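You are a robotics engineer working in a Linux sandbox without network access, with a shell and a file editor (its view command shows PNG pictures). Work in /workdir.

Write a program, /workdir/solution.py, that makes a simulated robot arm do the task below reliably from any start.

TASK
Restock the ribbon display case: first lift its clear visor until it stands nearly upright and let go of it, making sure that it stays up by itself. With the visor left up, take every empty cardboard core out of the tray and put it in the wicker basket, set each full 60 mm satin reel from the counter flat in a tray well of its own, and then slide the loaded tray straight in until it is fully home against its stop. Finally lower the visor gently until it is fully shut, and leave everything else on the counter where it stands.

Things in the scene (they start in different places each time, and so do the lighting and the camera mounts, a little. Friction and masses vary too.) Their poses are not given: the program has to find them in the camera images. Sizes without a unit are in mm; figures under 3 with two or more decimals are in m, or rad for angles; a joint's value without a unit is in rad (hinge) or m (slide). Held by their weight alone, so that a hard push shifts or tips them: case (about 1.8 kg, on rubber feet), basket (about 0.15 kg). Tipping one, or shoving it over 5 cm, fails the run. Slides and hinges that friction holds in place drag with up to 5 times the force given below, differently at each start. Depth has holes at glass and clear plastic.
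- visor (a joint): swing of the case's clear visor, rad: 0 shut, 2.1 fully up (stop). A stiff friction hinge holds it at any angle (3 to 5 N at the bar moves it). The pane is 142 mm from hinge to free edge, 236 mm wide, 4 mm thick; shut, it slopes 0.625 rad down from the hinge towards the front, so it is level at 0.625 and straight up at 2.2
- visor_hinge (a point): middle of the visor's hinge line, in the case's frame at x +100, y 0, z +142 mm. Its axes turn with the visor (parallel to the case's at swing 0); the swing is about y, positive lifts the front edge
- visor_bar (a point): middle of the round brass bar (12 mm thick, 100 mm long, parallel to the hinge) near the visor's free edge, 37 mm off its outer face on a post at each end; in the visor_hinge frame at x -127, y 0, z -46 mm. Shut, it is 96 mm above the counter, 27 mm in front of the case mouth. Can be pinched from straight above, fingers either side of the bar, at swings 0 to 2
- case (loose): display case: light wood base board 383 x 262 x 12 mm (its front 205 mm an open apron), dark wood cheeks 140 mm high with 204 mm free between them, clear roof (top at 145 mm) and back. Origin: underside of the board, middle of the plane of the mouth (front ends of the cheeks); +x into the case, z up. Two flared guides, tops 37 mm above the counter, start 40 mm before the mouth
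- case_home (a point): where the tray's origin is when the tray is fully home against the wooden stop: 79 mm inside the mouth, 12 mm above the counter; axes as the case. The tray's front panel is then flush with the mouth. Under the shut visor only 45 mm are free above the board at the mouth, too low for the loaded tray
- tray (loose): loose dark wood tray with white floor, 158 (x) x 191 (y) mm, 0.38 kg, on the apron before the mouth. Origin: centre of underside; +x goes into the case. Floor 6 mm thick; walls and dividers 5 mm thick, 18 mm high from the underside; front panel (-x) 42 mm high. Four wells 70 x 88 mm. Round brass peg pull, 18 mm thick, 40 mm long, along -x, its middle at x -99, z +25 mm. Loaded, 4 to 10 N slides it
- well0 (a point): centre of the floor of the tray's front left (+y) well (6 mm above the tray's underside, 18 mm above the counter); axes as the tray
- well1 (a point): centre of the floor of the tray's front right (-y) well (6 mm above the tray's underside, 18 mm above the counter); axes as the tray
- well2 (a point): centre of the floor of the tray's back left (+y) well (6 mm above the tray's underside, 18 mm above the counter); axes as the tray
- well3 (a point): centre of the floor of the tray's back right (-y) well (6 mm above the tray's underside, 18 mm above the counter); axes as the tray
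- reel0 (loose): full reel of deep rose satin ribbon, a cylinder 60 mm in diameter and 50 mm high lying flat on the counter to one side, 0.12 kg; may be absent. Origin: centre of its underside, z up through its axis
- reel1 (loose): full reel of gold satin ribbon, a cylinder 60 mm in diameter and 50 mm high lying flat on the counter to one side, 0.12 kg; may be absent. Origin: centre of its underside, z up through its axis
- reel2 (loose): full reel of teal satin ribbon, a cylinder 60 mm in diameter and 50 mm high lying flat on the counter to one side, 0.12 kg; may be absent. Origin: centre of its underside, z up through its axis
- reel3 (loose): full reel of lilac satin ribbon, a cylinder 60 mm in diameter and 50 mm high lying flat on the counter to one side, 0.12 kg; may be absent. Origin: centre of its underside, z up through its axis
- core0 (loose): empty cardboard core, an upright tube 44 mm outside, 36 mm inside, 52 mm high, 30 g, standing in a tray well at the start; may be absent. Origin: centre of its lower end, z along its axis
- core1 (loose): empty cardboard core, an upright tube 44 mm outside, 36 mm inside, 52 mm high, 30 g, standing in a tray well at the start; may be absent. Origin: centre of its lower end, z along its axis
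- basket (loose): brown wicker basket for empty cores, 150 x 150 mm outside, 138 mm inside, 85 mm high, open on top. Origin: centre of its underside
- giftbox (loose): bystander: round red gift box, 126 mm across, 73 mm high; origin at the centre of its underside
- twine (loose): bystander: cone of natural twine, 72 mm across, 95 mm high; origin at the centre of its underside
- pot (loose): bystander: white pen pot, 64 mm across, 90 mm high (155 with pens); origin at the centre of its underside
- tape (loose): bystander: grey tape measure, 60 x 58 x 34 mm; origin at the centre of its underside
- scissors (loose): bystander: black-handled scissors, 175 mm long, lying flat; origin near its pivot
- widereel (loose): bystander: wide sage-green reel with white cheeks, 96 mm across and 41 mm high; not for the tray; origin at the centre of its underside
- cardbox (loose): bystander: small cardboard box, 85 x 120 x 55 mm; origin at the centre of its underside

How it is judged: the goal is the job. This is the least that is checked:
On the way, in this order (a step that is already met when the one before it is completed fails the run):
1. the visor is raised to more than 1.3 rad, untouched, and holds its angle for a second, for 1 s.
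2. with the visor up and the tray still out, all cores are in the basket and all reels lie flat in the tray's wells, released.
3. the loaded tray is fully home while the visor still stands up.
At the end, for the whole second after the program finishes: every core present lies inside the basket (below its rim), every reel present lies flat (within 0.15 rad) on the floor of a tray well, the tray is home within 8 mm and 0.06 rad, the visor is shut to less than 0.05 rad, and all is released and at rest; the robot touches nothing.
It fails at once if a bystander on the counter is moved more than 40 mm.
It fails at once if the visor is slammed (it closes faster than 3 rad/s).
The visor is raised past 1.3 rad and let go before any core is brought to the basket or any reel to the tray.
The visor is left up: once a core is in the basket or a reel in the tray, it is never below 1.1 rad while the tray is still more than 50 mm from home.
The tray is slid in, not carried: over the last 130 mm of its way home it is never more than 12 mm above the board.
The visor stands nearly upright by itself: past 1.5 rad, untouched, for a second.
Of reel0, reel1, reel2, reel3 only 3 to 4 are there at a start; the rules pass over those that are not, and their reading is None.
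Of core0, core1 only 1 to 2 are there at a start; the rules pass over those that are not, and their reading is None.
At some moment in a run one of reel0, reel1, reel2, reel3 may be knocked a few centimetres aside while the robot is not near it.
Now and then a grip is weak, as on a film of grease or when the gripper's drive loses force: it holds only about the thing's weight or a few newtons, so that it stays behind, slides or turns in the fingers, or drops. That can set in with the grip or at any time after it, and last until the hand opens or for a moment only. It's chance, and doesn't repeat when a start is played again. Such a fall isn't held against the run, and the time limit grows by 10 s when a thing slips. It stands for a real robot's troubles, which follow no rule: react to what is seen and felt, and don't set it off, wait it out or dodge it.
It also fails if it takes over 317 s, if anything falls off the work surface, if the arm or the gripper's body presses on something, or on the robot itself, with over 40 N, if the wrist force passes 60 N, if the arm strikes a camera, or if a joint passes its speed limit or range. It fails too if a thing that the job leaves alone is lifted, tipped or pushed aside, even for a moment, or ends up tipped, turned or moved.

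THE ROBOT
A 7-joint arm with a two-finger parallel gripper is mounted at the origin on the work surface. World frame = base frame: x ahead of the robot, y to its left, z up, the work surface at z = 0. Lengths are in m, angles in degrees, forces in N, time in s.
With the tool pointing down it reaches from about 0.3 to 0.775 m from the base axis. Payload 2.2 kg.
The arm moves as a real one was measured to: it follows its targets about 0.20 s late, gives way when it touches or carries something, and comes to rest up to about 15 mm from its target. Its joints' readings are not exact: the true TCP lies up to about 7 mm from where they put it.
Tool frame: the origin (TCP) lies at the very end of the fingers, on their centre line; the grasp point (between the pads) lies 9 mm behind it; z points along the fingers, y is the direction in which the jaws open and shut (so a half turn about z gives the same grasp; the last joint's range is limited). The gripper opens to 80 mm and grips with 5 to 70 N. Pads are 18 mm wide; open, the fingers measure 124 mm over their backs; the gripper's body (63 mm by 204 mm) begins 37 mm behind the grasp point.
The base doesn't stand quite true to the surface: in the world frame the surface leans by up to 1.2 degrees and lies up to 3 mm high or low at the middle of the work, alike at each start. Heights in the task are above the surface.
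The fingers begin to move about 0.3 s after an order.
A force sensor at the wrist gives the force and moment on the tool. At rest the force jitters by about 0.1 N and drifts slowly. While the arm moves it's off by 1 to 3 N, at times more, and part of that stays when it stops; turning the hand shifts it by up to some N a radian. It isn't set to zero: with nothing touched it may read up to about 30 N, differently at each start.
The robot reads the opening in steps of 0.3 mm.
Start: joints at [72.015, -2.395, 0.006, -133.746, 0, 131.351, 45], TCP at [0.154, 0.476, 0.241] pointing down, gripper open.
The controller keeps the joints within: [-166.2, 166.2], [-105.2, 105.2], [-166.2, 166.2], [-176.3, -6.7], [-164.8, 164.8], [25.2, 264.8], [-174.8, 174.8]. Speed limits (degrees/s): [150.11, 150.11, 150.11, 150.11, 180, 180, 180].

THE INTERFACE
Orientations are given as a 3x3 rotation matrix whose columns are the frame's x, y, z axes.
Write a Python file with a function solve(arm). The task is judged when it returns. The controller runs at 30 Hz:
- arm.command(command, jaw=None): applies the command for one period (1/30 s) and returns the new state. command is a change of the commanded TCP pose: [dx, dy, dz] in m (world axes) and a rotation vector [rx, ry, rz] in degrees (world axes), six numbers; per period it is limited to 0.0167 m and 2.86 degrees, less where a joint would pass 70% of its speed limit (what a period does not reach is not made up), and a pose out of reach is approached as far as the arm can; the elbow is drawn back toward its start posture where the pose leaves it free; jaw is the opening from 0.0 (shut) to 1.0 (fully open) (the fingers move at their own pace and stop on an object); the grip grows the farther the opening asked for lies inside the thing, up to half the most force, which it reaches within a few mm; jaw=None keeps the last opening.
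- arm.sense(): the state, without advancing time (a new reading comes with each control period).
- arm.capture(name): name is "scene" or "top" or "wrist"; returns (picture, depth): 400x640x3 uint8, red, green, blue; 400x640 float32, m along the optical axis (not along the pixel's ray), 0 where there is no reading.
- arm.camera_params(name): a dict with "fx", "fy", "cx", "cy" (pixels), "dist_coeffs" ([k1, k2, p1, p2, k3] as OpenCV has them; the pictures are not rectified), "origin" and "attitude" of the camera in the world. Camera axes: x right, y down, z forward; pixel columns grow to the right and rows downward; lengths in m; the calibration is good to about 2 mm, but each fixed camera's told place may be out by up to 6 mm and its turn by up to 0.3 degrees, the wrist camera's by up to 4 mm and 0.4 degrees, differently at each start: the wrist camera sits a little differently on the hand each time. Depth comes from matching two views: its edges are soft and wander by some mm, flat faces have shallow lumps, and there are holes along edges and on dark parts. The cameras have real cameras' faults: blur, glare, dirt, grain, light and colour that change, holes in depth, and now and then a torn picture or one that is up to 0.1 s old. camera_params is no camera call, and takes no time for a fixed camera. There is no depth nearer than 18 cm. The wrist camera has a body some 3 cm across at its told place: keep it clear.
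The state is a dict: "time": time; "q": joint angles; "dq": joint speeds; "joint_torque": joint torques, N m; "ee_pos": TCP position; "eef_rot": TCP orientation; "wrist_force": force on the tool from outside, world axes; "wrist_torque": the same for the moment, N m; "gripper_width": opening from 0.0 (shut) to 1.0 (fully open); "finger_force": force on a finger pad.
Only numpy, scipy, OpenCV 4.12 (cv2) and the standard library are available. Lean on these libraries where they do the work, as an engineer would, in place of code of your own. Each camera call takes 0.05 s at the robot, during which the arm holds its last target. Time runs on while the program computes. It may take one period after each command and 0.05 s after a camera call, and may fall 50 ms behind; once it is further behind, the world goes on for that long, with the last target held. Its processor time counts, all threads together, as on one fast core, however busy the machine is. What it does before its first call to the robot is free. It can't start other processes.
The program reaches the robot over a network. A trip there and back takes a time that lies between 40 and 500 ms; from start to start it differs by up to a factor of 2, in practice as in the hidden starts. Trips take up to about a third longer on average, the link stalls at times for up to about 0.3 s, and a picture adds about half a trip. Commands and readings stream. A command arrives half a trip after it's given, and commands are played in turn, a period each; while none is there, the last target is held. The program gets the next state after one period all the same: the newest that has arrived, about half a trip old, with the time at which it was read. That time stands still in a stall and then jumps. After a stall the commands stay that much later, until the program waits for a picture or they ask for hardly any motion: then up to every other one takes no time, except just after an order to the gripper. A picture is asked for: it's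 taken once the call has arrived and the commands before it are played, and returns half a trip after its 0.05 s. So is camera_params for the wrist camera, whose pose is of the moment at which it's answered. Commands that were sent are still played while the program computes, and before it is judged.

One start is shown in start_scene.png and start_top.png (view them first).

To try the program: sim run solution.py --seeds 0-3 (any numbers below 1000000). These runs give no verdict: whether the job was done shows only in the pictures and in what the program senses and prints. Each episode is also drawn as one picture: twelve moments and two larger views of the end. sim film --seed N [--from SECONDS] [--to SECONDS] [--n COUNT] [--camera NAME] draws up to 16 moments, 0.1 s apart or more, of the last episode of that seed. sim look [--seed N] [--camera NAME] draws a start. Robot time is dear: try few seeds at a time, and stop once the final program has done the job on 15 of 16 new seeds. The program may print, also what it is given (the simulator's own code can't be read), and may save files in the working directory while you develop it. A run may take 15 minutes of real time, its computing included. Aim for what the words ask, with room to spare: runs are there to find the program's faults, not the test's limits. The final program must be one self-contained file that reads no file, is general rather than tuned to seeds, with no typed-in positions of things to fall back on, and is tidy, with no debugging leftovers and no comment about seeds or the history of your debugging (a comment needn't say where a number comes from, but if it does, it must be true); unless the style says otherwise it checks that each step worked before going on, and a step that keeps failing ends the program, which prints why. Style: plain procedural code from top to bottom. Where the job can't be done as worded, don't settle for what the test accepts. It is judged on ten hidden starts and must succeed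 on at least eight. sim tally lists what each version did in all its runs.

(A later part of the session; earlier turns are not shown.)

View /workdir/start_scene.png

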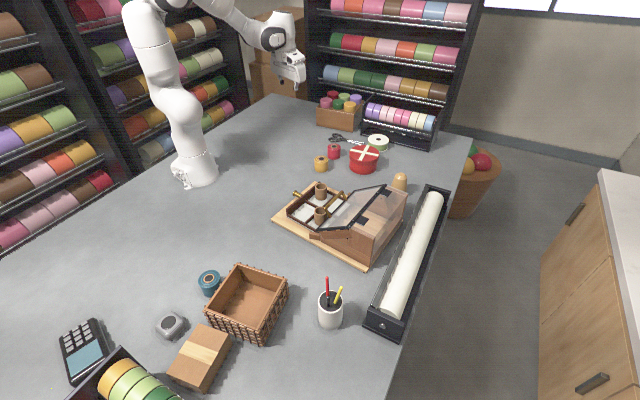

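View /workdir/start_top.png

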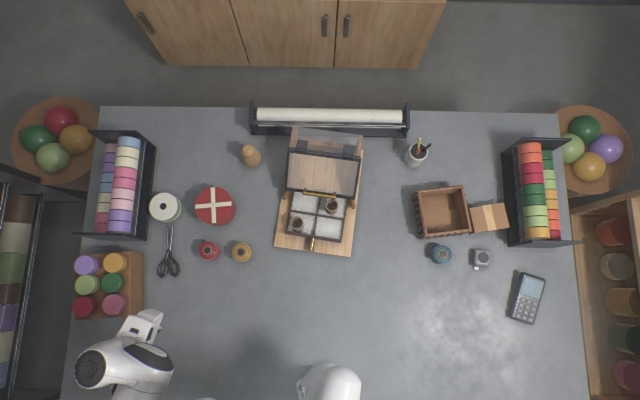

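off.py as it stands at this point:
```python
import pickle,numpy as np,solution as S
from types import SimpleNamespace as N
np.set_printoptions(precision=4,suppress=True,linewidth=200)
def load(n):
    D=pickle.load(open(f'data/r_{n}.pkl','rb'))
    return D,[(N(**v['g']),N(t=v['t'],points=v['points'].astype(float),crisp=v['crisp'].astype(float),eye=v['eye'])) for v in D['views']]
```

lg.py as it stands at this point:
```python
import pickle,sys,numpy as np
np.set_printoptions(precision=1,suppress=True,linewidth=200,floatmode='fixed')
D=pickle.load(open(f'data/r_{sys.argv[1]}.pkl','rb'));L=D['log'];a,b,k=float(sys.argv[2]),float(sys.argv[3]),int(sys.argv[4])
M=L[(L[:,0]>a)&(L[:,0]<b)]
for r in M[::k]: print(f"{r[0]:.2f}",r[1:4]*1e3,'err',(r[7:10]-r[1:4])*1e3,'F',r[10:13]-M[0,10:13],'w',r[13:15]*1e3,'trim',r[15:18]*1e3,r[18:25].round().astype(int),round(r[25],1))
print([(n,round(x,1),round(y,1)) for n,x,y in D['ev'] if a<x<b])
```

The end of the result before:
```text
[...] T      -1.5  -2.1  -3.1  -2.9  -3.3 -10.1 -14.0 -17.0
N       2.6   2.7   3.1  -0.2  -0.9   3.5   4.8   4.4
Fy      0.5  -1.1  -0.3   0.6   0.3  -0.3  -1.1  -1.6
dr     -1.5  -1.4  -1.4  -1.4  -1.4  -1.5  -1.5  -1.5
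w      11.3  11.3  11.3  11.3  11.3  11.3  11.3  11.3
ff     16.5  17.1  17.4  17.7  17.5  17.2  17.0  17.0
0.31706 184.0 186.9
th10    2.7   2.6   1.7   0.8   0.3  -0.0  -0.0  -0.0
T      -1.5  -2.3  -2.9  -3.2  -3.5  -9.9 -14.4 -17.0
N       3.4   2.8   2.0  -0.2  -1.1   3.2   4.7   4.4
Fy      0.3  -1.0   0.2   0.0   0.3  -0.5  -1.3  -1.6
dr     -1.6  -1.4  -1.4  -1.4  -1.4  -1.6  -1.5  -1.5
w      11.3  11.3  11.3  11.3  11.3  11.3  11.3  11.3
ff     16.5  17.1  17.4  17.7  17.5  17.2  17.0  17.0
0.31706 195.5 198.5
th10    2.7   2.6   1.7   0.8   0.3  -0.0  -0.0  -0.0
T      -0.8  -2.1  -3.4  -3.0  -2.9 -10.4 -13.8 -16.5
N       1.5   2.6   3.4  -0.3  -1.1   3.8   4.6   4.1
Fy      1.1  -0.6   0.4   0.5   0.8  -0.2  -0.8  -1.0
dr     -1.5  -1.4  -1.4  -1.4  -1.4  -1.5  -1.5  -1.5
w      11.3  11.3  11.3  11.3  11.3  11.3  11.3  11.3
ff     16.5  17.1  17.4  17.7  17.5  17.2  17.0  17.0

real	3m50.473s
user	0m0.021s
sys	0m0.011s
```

```bash
cd /workdir; python3 - <<'E'
from off import *
from scipy.optimize import least_squares
def co(view, thing):
    top = thing.centre[2] + thing.kind.height / 2
    pairs = S.outline(view, top - 0.032, top - 0.012, top)
    pairs = pairs[np.linalg.norm(pairs[:, 0, :2] - thing.centre[:2], axis=1) < 0.06]
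    fit = least_squares(lambda xy: np.linalg.norm(pairs[..., :2] - xy, axis=-1).min(axis=1) - thing.kind.radius,
                        thing.centre[:2], loss="cauchy", f_scale=0.001)
    print('   ',thing.centre*1e3,(fit.x-thing.centre[:2])*1e3,len(pairs),np.percentile(fit.fun,[10,30,50,70,90])*1e3)
S.centre_on_outline=co
for n in ['0.32745','0.34050']:
    D,V=load(n)
    for g,v in V:
        if 48<v.t<131:
            print(round(v.t)); S.find_things(g,v,v.eye[:2]-[.02,0],.13)
    L=D['log'];dq=np.abs(np.diff(L[:,18:25],axis=0))/np.maximum(np.diff(L[:,0]),.02)[:,None]
    from scipy.ndimage import median_filter
    dq=median_filter(dq,(5,1));i=np.flatnonzero(dq.max(1)>85);print([(round(L[k,0],1),dq[k].argmax()+1,round(dq[k].max())) for k in i[::4]])
    print(np.abs(L[:,20]).max())
E
python3 lg.py 0.31706 151 154 3 | cut -c1-110
```

```bash
cd /workdir; python3 - <<'E'
from off import *
D=pickle.load(open('data/p1.pkl','rb'));H=D['shots']
class A:
    h=None
    def camera_params(s,n): return [h for h in H if h['n']==n][0]['cp']
    def sense(s): return s.h['s']
    def capture(s,n): h=s.h if n=='wrist' else H[0];return h['im'],h['d']
a=A();a.h=H[4];g=N(arm=a);S.calibrate_wrist_camera(g)
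g.level,o=S.fit_counter(S.top_cloud(g),.003);g.counter_z=(g.level@o)[2]+.003;g.case=np.array([.63,.027,.139]);S.arrive=lambda g:None
g.fixed=np.zeros(S.MAP_SHAPE);g.basket=np.array([2,2,0.])
fc=S.fit_counter
for lev in (1,0):
  S.fit_counter=fc if lev else lambda p,s:(np.eye(3),fc(p,s)[1])
  for h in H:
    if h['n']=='wrist' and h['tag'] in('C30','C20','C52','R','Rlow'):
        a.h=h;v=S.look(g);g.tray=np.array([.55,.014,.123])
        if h['tag'][0]=='C':
            t=S.find_things(g,v,np.array([.51,.04]),.05)
        else: t=S.find_things(g,v,np.array([.44,-.27]),.05)
        print(lev,h['tag'],[x.centre*1e3 for x in t])
E
```

```text
50
    [ 433.3318 -280.7708   26.0957] [-0.7498 -3.2305] 142 [-1.1669 -0.8673 -0.6421 -0.4018 -0.1326]
64
    [575.3944 -60.3106  44.1994] [-2.5753  1.4768] 229 [-1.0904 -0.7099 -0.5168 -0.3607 -0.1765]
67
    [438.8519 279.5513  25.9614] [ 0.8218 -1.82  ] 140 [-1.4551 -0.9622 -0.5512 -0.2869  0.0019]
82
    [594.2738  33.8436  44.2265] [ 1.3888 -1.5317] 269 [-1.2685 -0.6897 -0.4036 -0.1687  0.1094]
    [571.5922 -56.6181  44.2155] [ 1.3862 -2.4075] 232 [-1.1633 -0.7842 -0.6043 -0.4457 -0.1789]
85
    [390.825  420.5546  25.9506] [0.7616 0.3397] 339 [-0.8752 -0.5132 -0.2658 -0.0761  0.2342]
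100
    [524.5457  53.0741  44.0926] [-5.2785 -2.6147] 2403 [-2.1907  1.3173  4.2618  9.1835 16.7549]
    [575.9477 -57.2105  44.2129] [-3.0663 -1.9487] 197 [-1.179  -0.6889 -0.4579 -0.3045 -0.113 ]
    [599.028   30.8386  44.3382] [-15.5171   1.2211] 514 [-7.541  -0.8123  1.8521  5.9217 10.841 ]
102
    [592.9188  31.9141  44.32  ] [2.579  0.5614] 566 [-1.0077 -0.2026  9.8449 14.313  23.3674]
    [523.4858  51.9941  44.1232] [-4.6552 -1.7202] 2422 [-2.5533  1.0076  4.2265  9.3305 17.0165]
    [574.0672 -55.5337  44.1741] [-1.1905 -3.0934] 232 [-1.1781 -0.7537 -0.5422 -0.3902 -0.1994]
118
122
[(np.float64(102.6), np.int64(5), 94), (np.float64(102.8), np.int64(5), 119), (np.float64(102.9), np.int64(5), 124), (np.float64(103.0), np.int64(5), 121)]
28.486983155482097
61
64
67
    [ 419.9776 -272.5939   26.1919] [-2.5516  2.86  ] 151 [-1.3205 -0.9625 -0.5853 -0.3599 -0.0534]
81
    [569.9677 -76.1337  44.2226] [-2.6193 -2.1223] 276 [-1.1976 -0.7727 -0.5648 -0.3538 -0.0519]
84
    [419.9734 373.0036  26.137 ] [ 8.482  10.3875] 670 [-0.7447 -0.3189 -0.0069  0.3886 32.1608]
    [390.0822 334.9233  26.0896] [2.1794 1.8561] 646 [-0.8452 -0.3208  0.3243  7.1447 18.2628]
99
    [568.7303 -75.1639  44.2522] [-1.2699 -2.645 ] 283 [-1.1679 -0.8085 -0.5384 -0.368  -0.1366]
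112
    [573.0581  15.6352  44.3602] [1.9803 0.0219] 215 [-0.8075 -0.4281 -0.2504 -0.0628  0.1854]
    [566.7729 -79.4669  44.3186] [1.1022 1.6063] 241 [-1.2444 -0.8004 -0.5397 -0.3144 -0.003 ]
116
    [436.6497 393.5891  26.0759] [-2.3323 -1.951 ] 162 [-0.9793 -0.6853 -0.4811 -0.3029 -0.0123]
130
    [496.2199  20.5751  44.1983] [-0.7819 -0.4562] 2252 [-0.2821  1.4288  5.431  11.8855 19.8184]
    [577.1047  17.1806  44.2237] [-18.2341  -3.9336] 429 [-11.0621  -0.9009   1.1263   5.1341  13.0966]
    [566.5101 -79.0319  44.3527] [1.3024 1.5939] 256 [-1.1555 -0.7382 -0.4907 -0.2815 -0.0582]
[(np.float64(133.0), np.int64(5), 99), (np.float64(133.1), np.int64(5), 121), (np.float64(133.3), np.int64(5), 123), (np.float64(133.4), np.int64(5), 92), (np.float64(134.4), np.int64(7), 113), (np.float64(134.6), np.int64(7), 120), (np.float64(134.7), np.int64(7), 111)]
42.82080835135506
151.01 [613.7 -19.7  68.5] err [ 0.6  3.3 23.8] F [0.0 0.0 0.0] w [11.3 11.1] trim [-5.1  1.1 -9.3] [   9   27
151.11 [614.8 -19.9  67.0] err [ 0.6  3.4 21.8] F [0.0 0.0 0.2] w [11.3 11.1] trim [-5.1  1.1 -9.3] [   9   28
151.21 [615.9 -20.1  65.9] err [ 0.6  3.4 19.7] F [-0.1 -0.2  0.4] w [11.3 11.1] trim [-5.1  1.1 -9.3] [   9  
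151.31 [616.5 -16.7  85.6] err [ 0.8 -0.1 -1.8] F [-10.9   0.2   7.9] w [11.3 11.1] trim [0.0 0.0 0.0] [   9  
151.41 [616.5 -16.7  85.6] err [ 0.8 -0.1 -1.8] F [-11.0   0.1   9.0] w [11.3 11.1] trim [0.0 0.0 0.0] [   9  
151.51 [616.5 -16.7  85.6] err [ 0.8 -0.1 -1.8] F [-11.1  -0.0   8.9] w [11.3 11.1] trim [0.0 0.0 0.0] [   9  
151.61 [617.3 -16.8  83.8] err [0.1 0.0 0.3] F [-10.6   0.1   3.4] w [11.3 28.0] trim [0.0 0.0 0.0] [   9   29
151.71 [617.3 -16.8  83.8] err [ 0.1 -0.0  0.5] F [-8.4  0.1 -3.2] w [11.3 28.0] trim [0.0 0.0 0.0] [   9   29
151.81 [617.3 -16.8  83.8] err [ 0.1 -0.1  0.5] F [-8.2  0.0 -3.6] w [11.3 28.0] trim [0.0 0.0 0.0] [   9   29
151.90 [617.3 -16.8  83.8] err [ 0.1 -0.1  0.5] F [-8.3  0.2 -3.2] w [11.3 28.0] trim [0.0 0.0 0.0] [   9   29
152.01 [617.3 -16.8  83.8] err [ 0.1 -0.1  0.5] F [-8.6  0.1 -3.0] w [11.3 28.0] trim [0.0 0.0 0.0] [   9   29
152.11 [617.3 -16.8  83.8] err [ 0.1 -0.1  0.5] F [-4.0 -0.5 -6.8] w [12.0 28.0] trim [0.0 0.0 0.0] [   9   29
152.20 [617.3 -16.8  83.8] err [ 2.6 -0.3  2.5] F [-1.0 -2.1 -5.5] w [18.5 28.0] trim [0.0 0.0 0.0] [   9   29
152.31 [617.3 -16.8  83.8] err [ 6.0 -0.4  5.4] F [-1.3 -1.1 -5.5] w [26.7 28.0] trim [0.0 0.0 0.0] [   9   29
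152.41 [617.3 -16.8  83.8] err [ 6.5 -0.6  5.9] F [-1.5 -0.8 -5.8] w [27.7 28.0] trim [0.0 0.0 0.0] [   9   29
152.51 [617.3 -16.8  83.8] err [ 6.6 -0.6  5.9] F [-1.7 -0.5 -5.6] w [28.0 28.0] trim [0.0 0.0 0.0] [   9   29
152.61 [617.3 -16.8  83.8] err [ 6.6 -0.6  5.9] F [-1.6 -0.6 -5.9] w [28.0 28.0] trim [0.0 0.0 0.0] [   9   29
152.71 [616.7 -16.7  85.0] err [ 7.1 -0.7  4.8] F [-1.7 -0.7 -6.0] w [28.0 28.0] trim [0.0 0.0 0.0] [   9   29
152.81 [614.0 -16.2  91.3] err [ 9.9 -1.2 -1.6] F [-2.0 -0.8 -6.2] w [28.0 28.0] trim [0.0 0.0 0.0] [   9   29
152.91 [609.4 -15.4 101.7] err [ 14.5  -2.0 -11.9] F [-2.0 -0.9 -6.2] w [28.0 28.0] trim [0.0 0.0 0.0] [   9  
153.01 [604.7 -14.6 112.4] err [ 19.2  -2.8 -22.6] F [-2.0 -0.8 -6.1] w [28.0 28.0] trim [0.0 0.0 0.0] [   9  
153.11 [600.0 -13.8 123.1] err [ 23.9  -3.7 -33.3] F [-2.0 -0.9 -6.4] w [28.0 28.0] trim [0.0 0.0 0.0] [   9  
153.21 [595.3 -13.0 133.8] err [ 28.6  -4.5 -43.9] F [-2.0 -0.8 -6.9] w [28.0 28.0] trim [0.0 0.0 0.0] [   9  
153.31 [590.6 -12.1 144.5] err [ 33.0  -5.2 -53.4] F [-2.9 -0.9 -9.6] w [28.0 28.0] trim [0.0 0.0 0.0] [   9  
153.41 [586.0 -11.3 155.2] err [ 36.4  -5.9 -60.4] F [-3.2 -1.1 -9.1] w [28.0 28.0] trim [0.0 0.0 0.0] [  10  
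153.51 [581.3 -10.5 165.9] err [ 38.8  -6.4 -63.5] F [-3.5 -1.8 -9.5] w [28.0 28.0] trim [0.0 0.0 0.0] [  10  
153.61 [576.6  -9.7 176.6] err [ 40.9  -7.0 -63.3] F [-3.1 -1.9 -9.6] w [28.0 28.0] trim [0.0 0.0 0.0] [  11  
153.71 [571.9  -8.8 187.2] err [ 42.7  -6.8 -61.2] F [-2.2 -0.5 -9.5] w [28.0 28.0] trim [0.0 0.0 0.0] [  12  
153.81 [568.3  -8.2 195.4] err [ 43.4  -5.8 -55.7] F [-0.1 -2.2 -3.6] w [28.0 28.0] trim [0.0 0.0 0.0] [  12  
153.91 [567.2  -8.0 197.9] err [ 43.5  -4.2 -41.4] F [ 0.1 -0.7 -3.4] w [28.0 28.0] trim [0.0 0.0 0.0] [  13  
[('set_jaw', 151.5, 152.5)]
```

```text
1 C30 [array([511.6905,  37.538 ,  44.7537])]
1 C20 [array([512.2806,  37.2553,  44.7743])]
1 C20 []
1 C52 [array([512.5823,  38.948 ,  44.7476])]
1 R [array([ 437.3318, -268.7021,   26.1729])]
1 Rlow [array([ 437.8797, -268.205 ,   26.0869])]
0 C30 []
0 C20 [array([514.2647,  30.4732,  46.2003])]
0 C20 [array([515.7317,  30.5635,  46.3951])]
0 C52 [array([514.2737,  34.9128,  43.8755])]
0 R [array([ 436.3407, -273.3796,   24.3459])]
0 Rlow [array([ 437.4755, -270.6251,   24.7529])]
```

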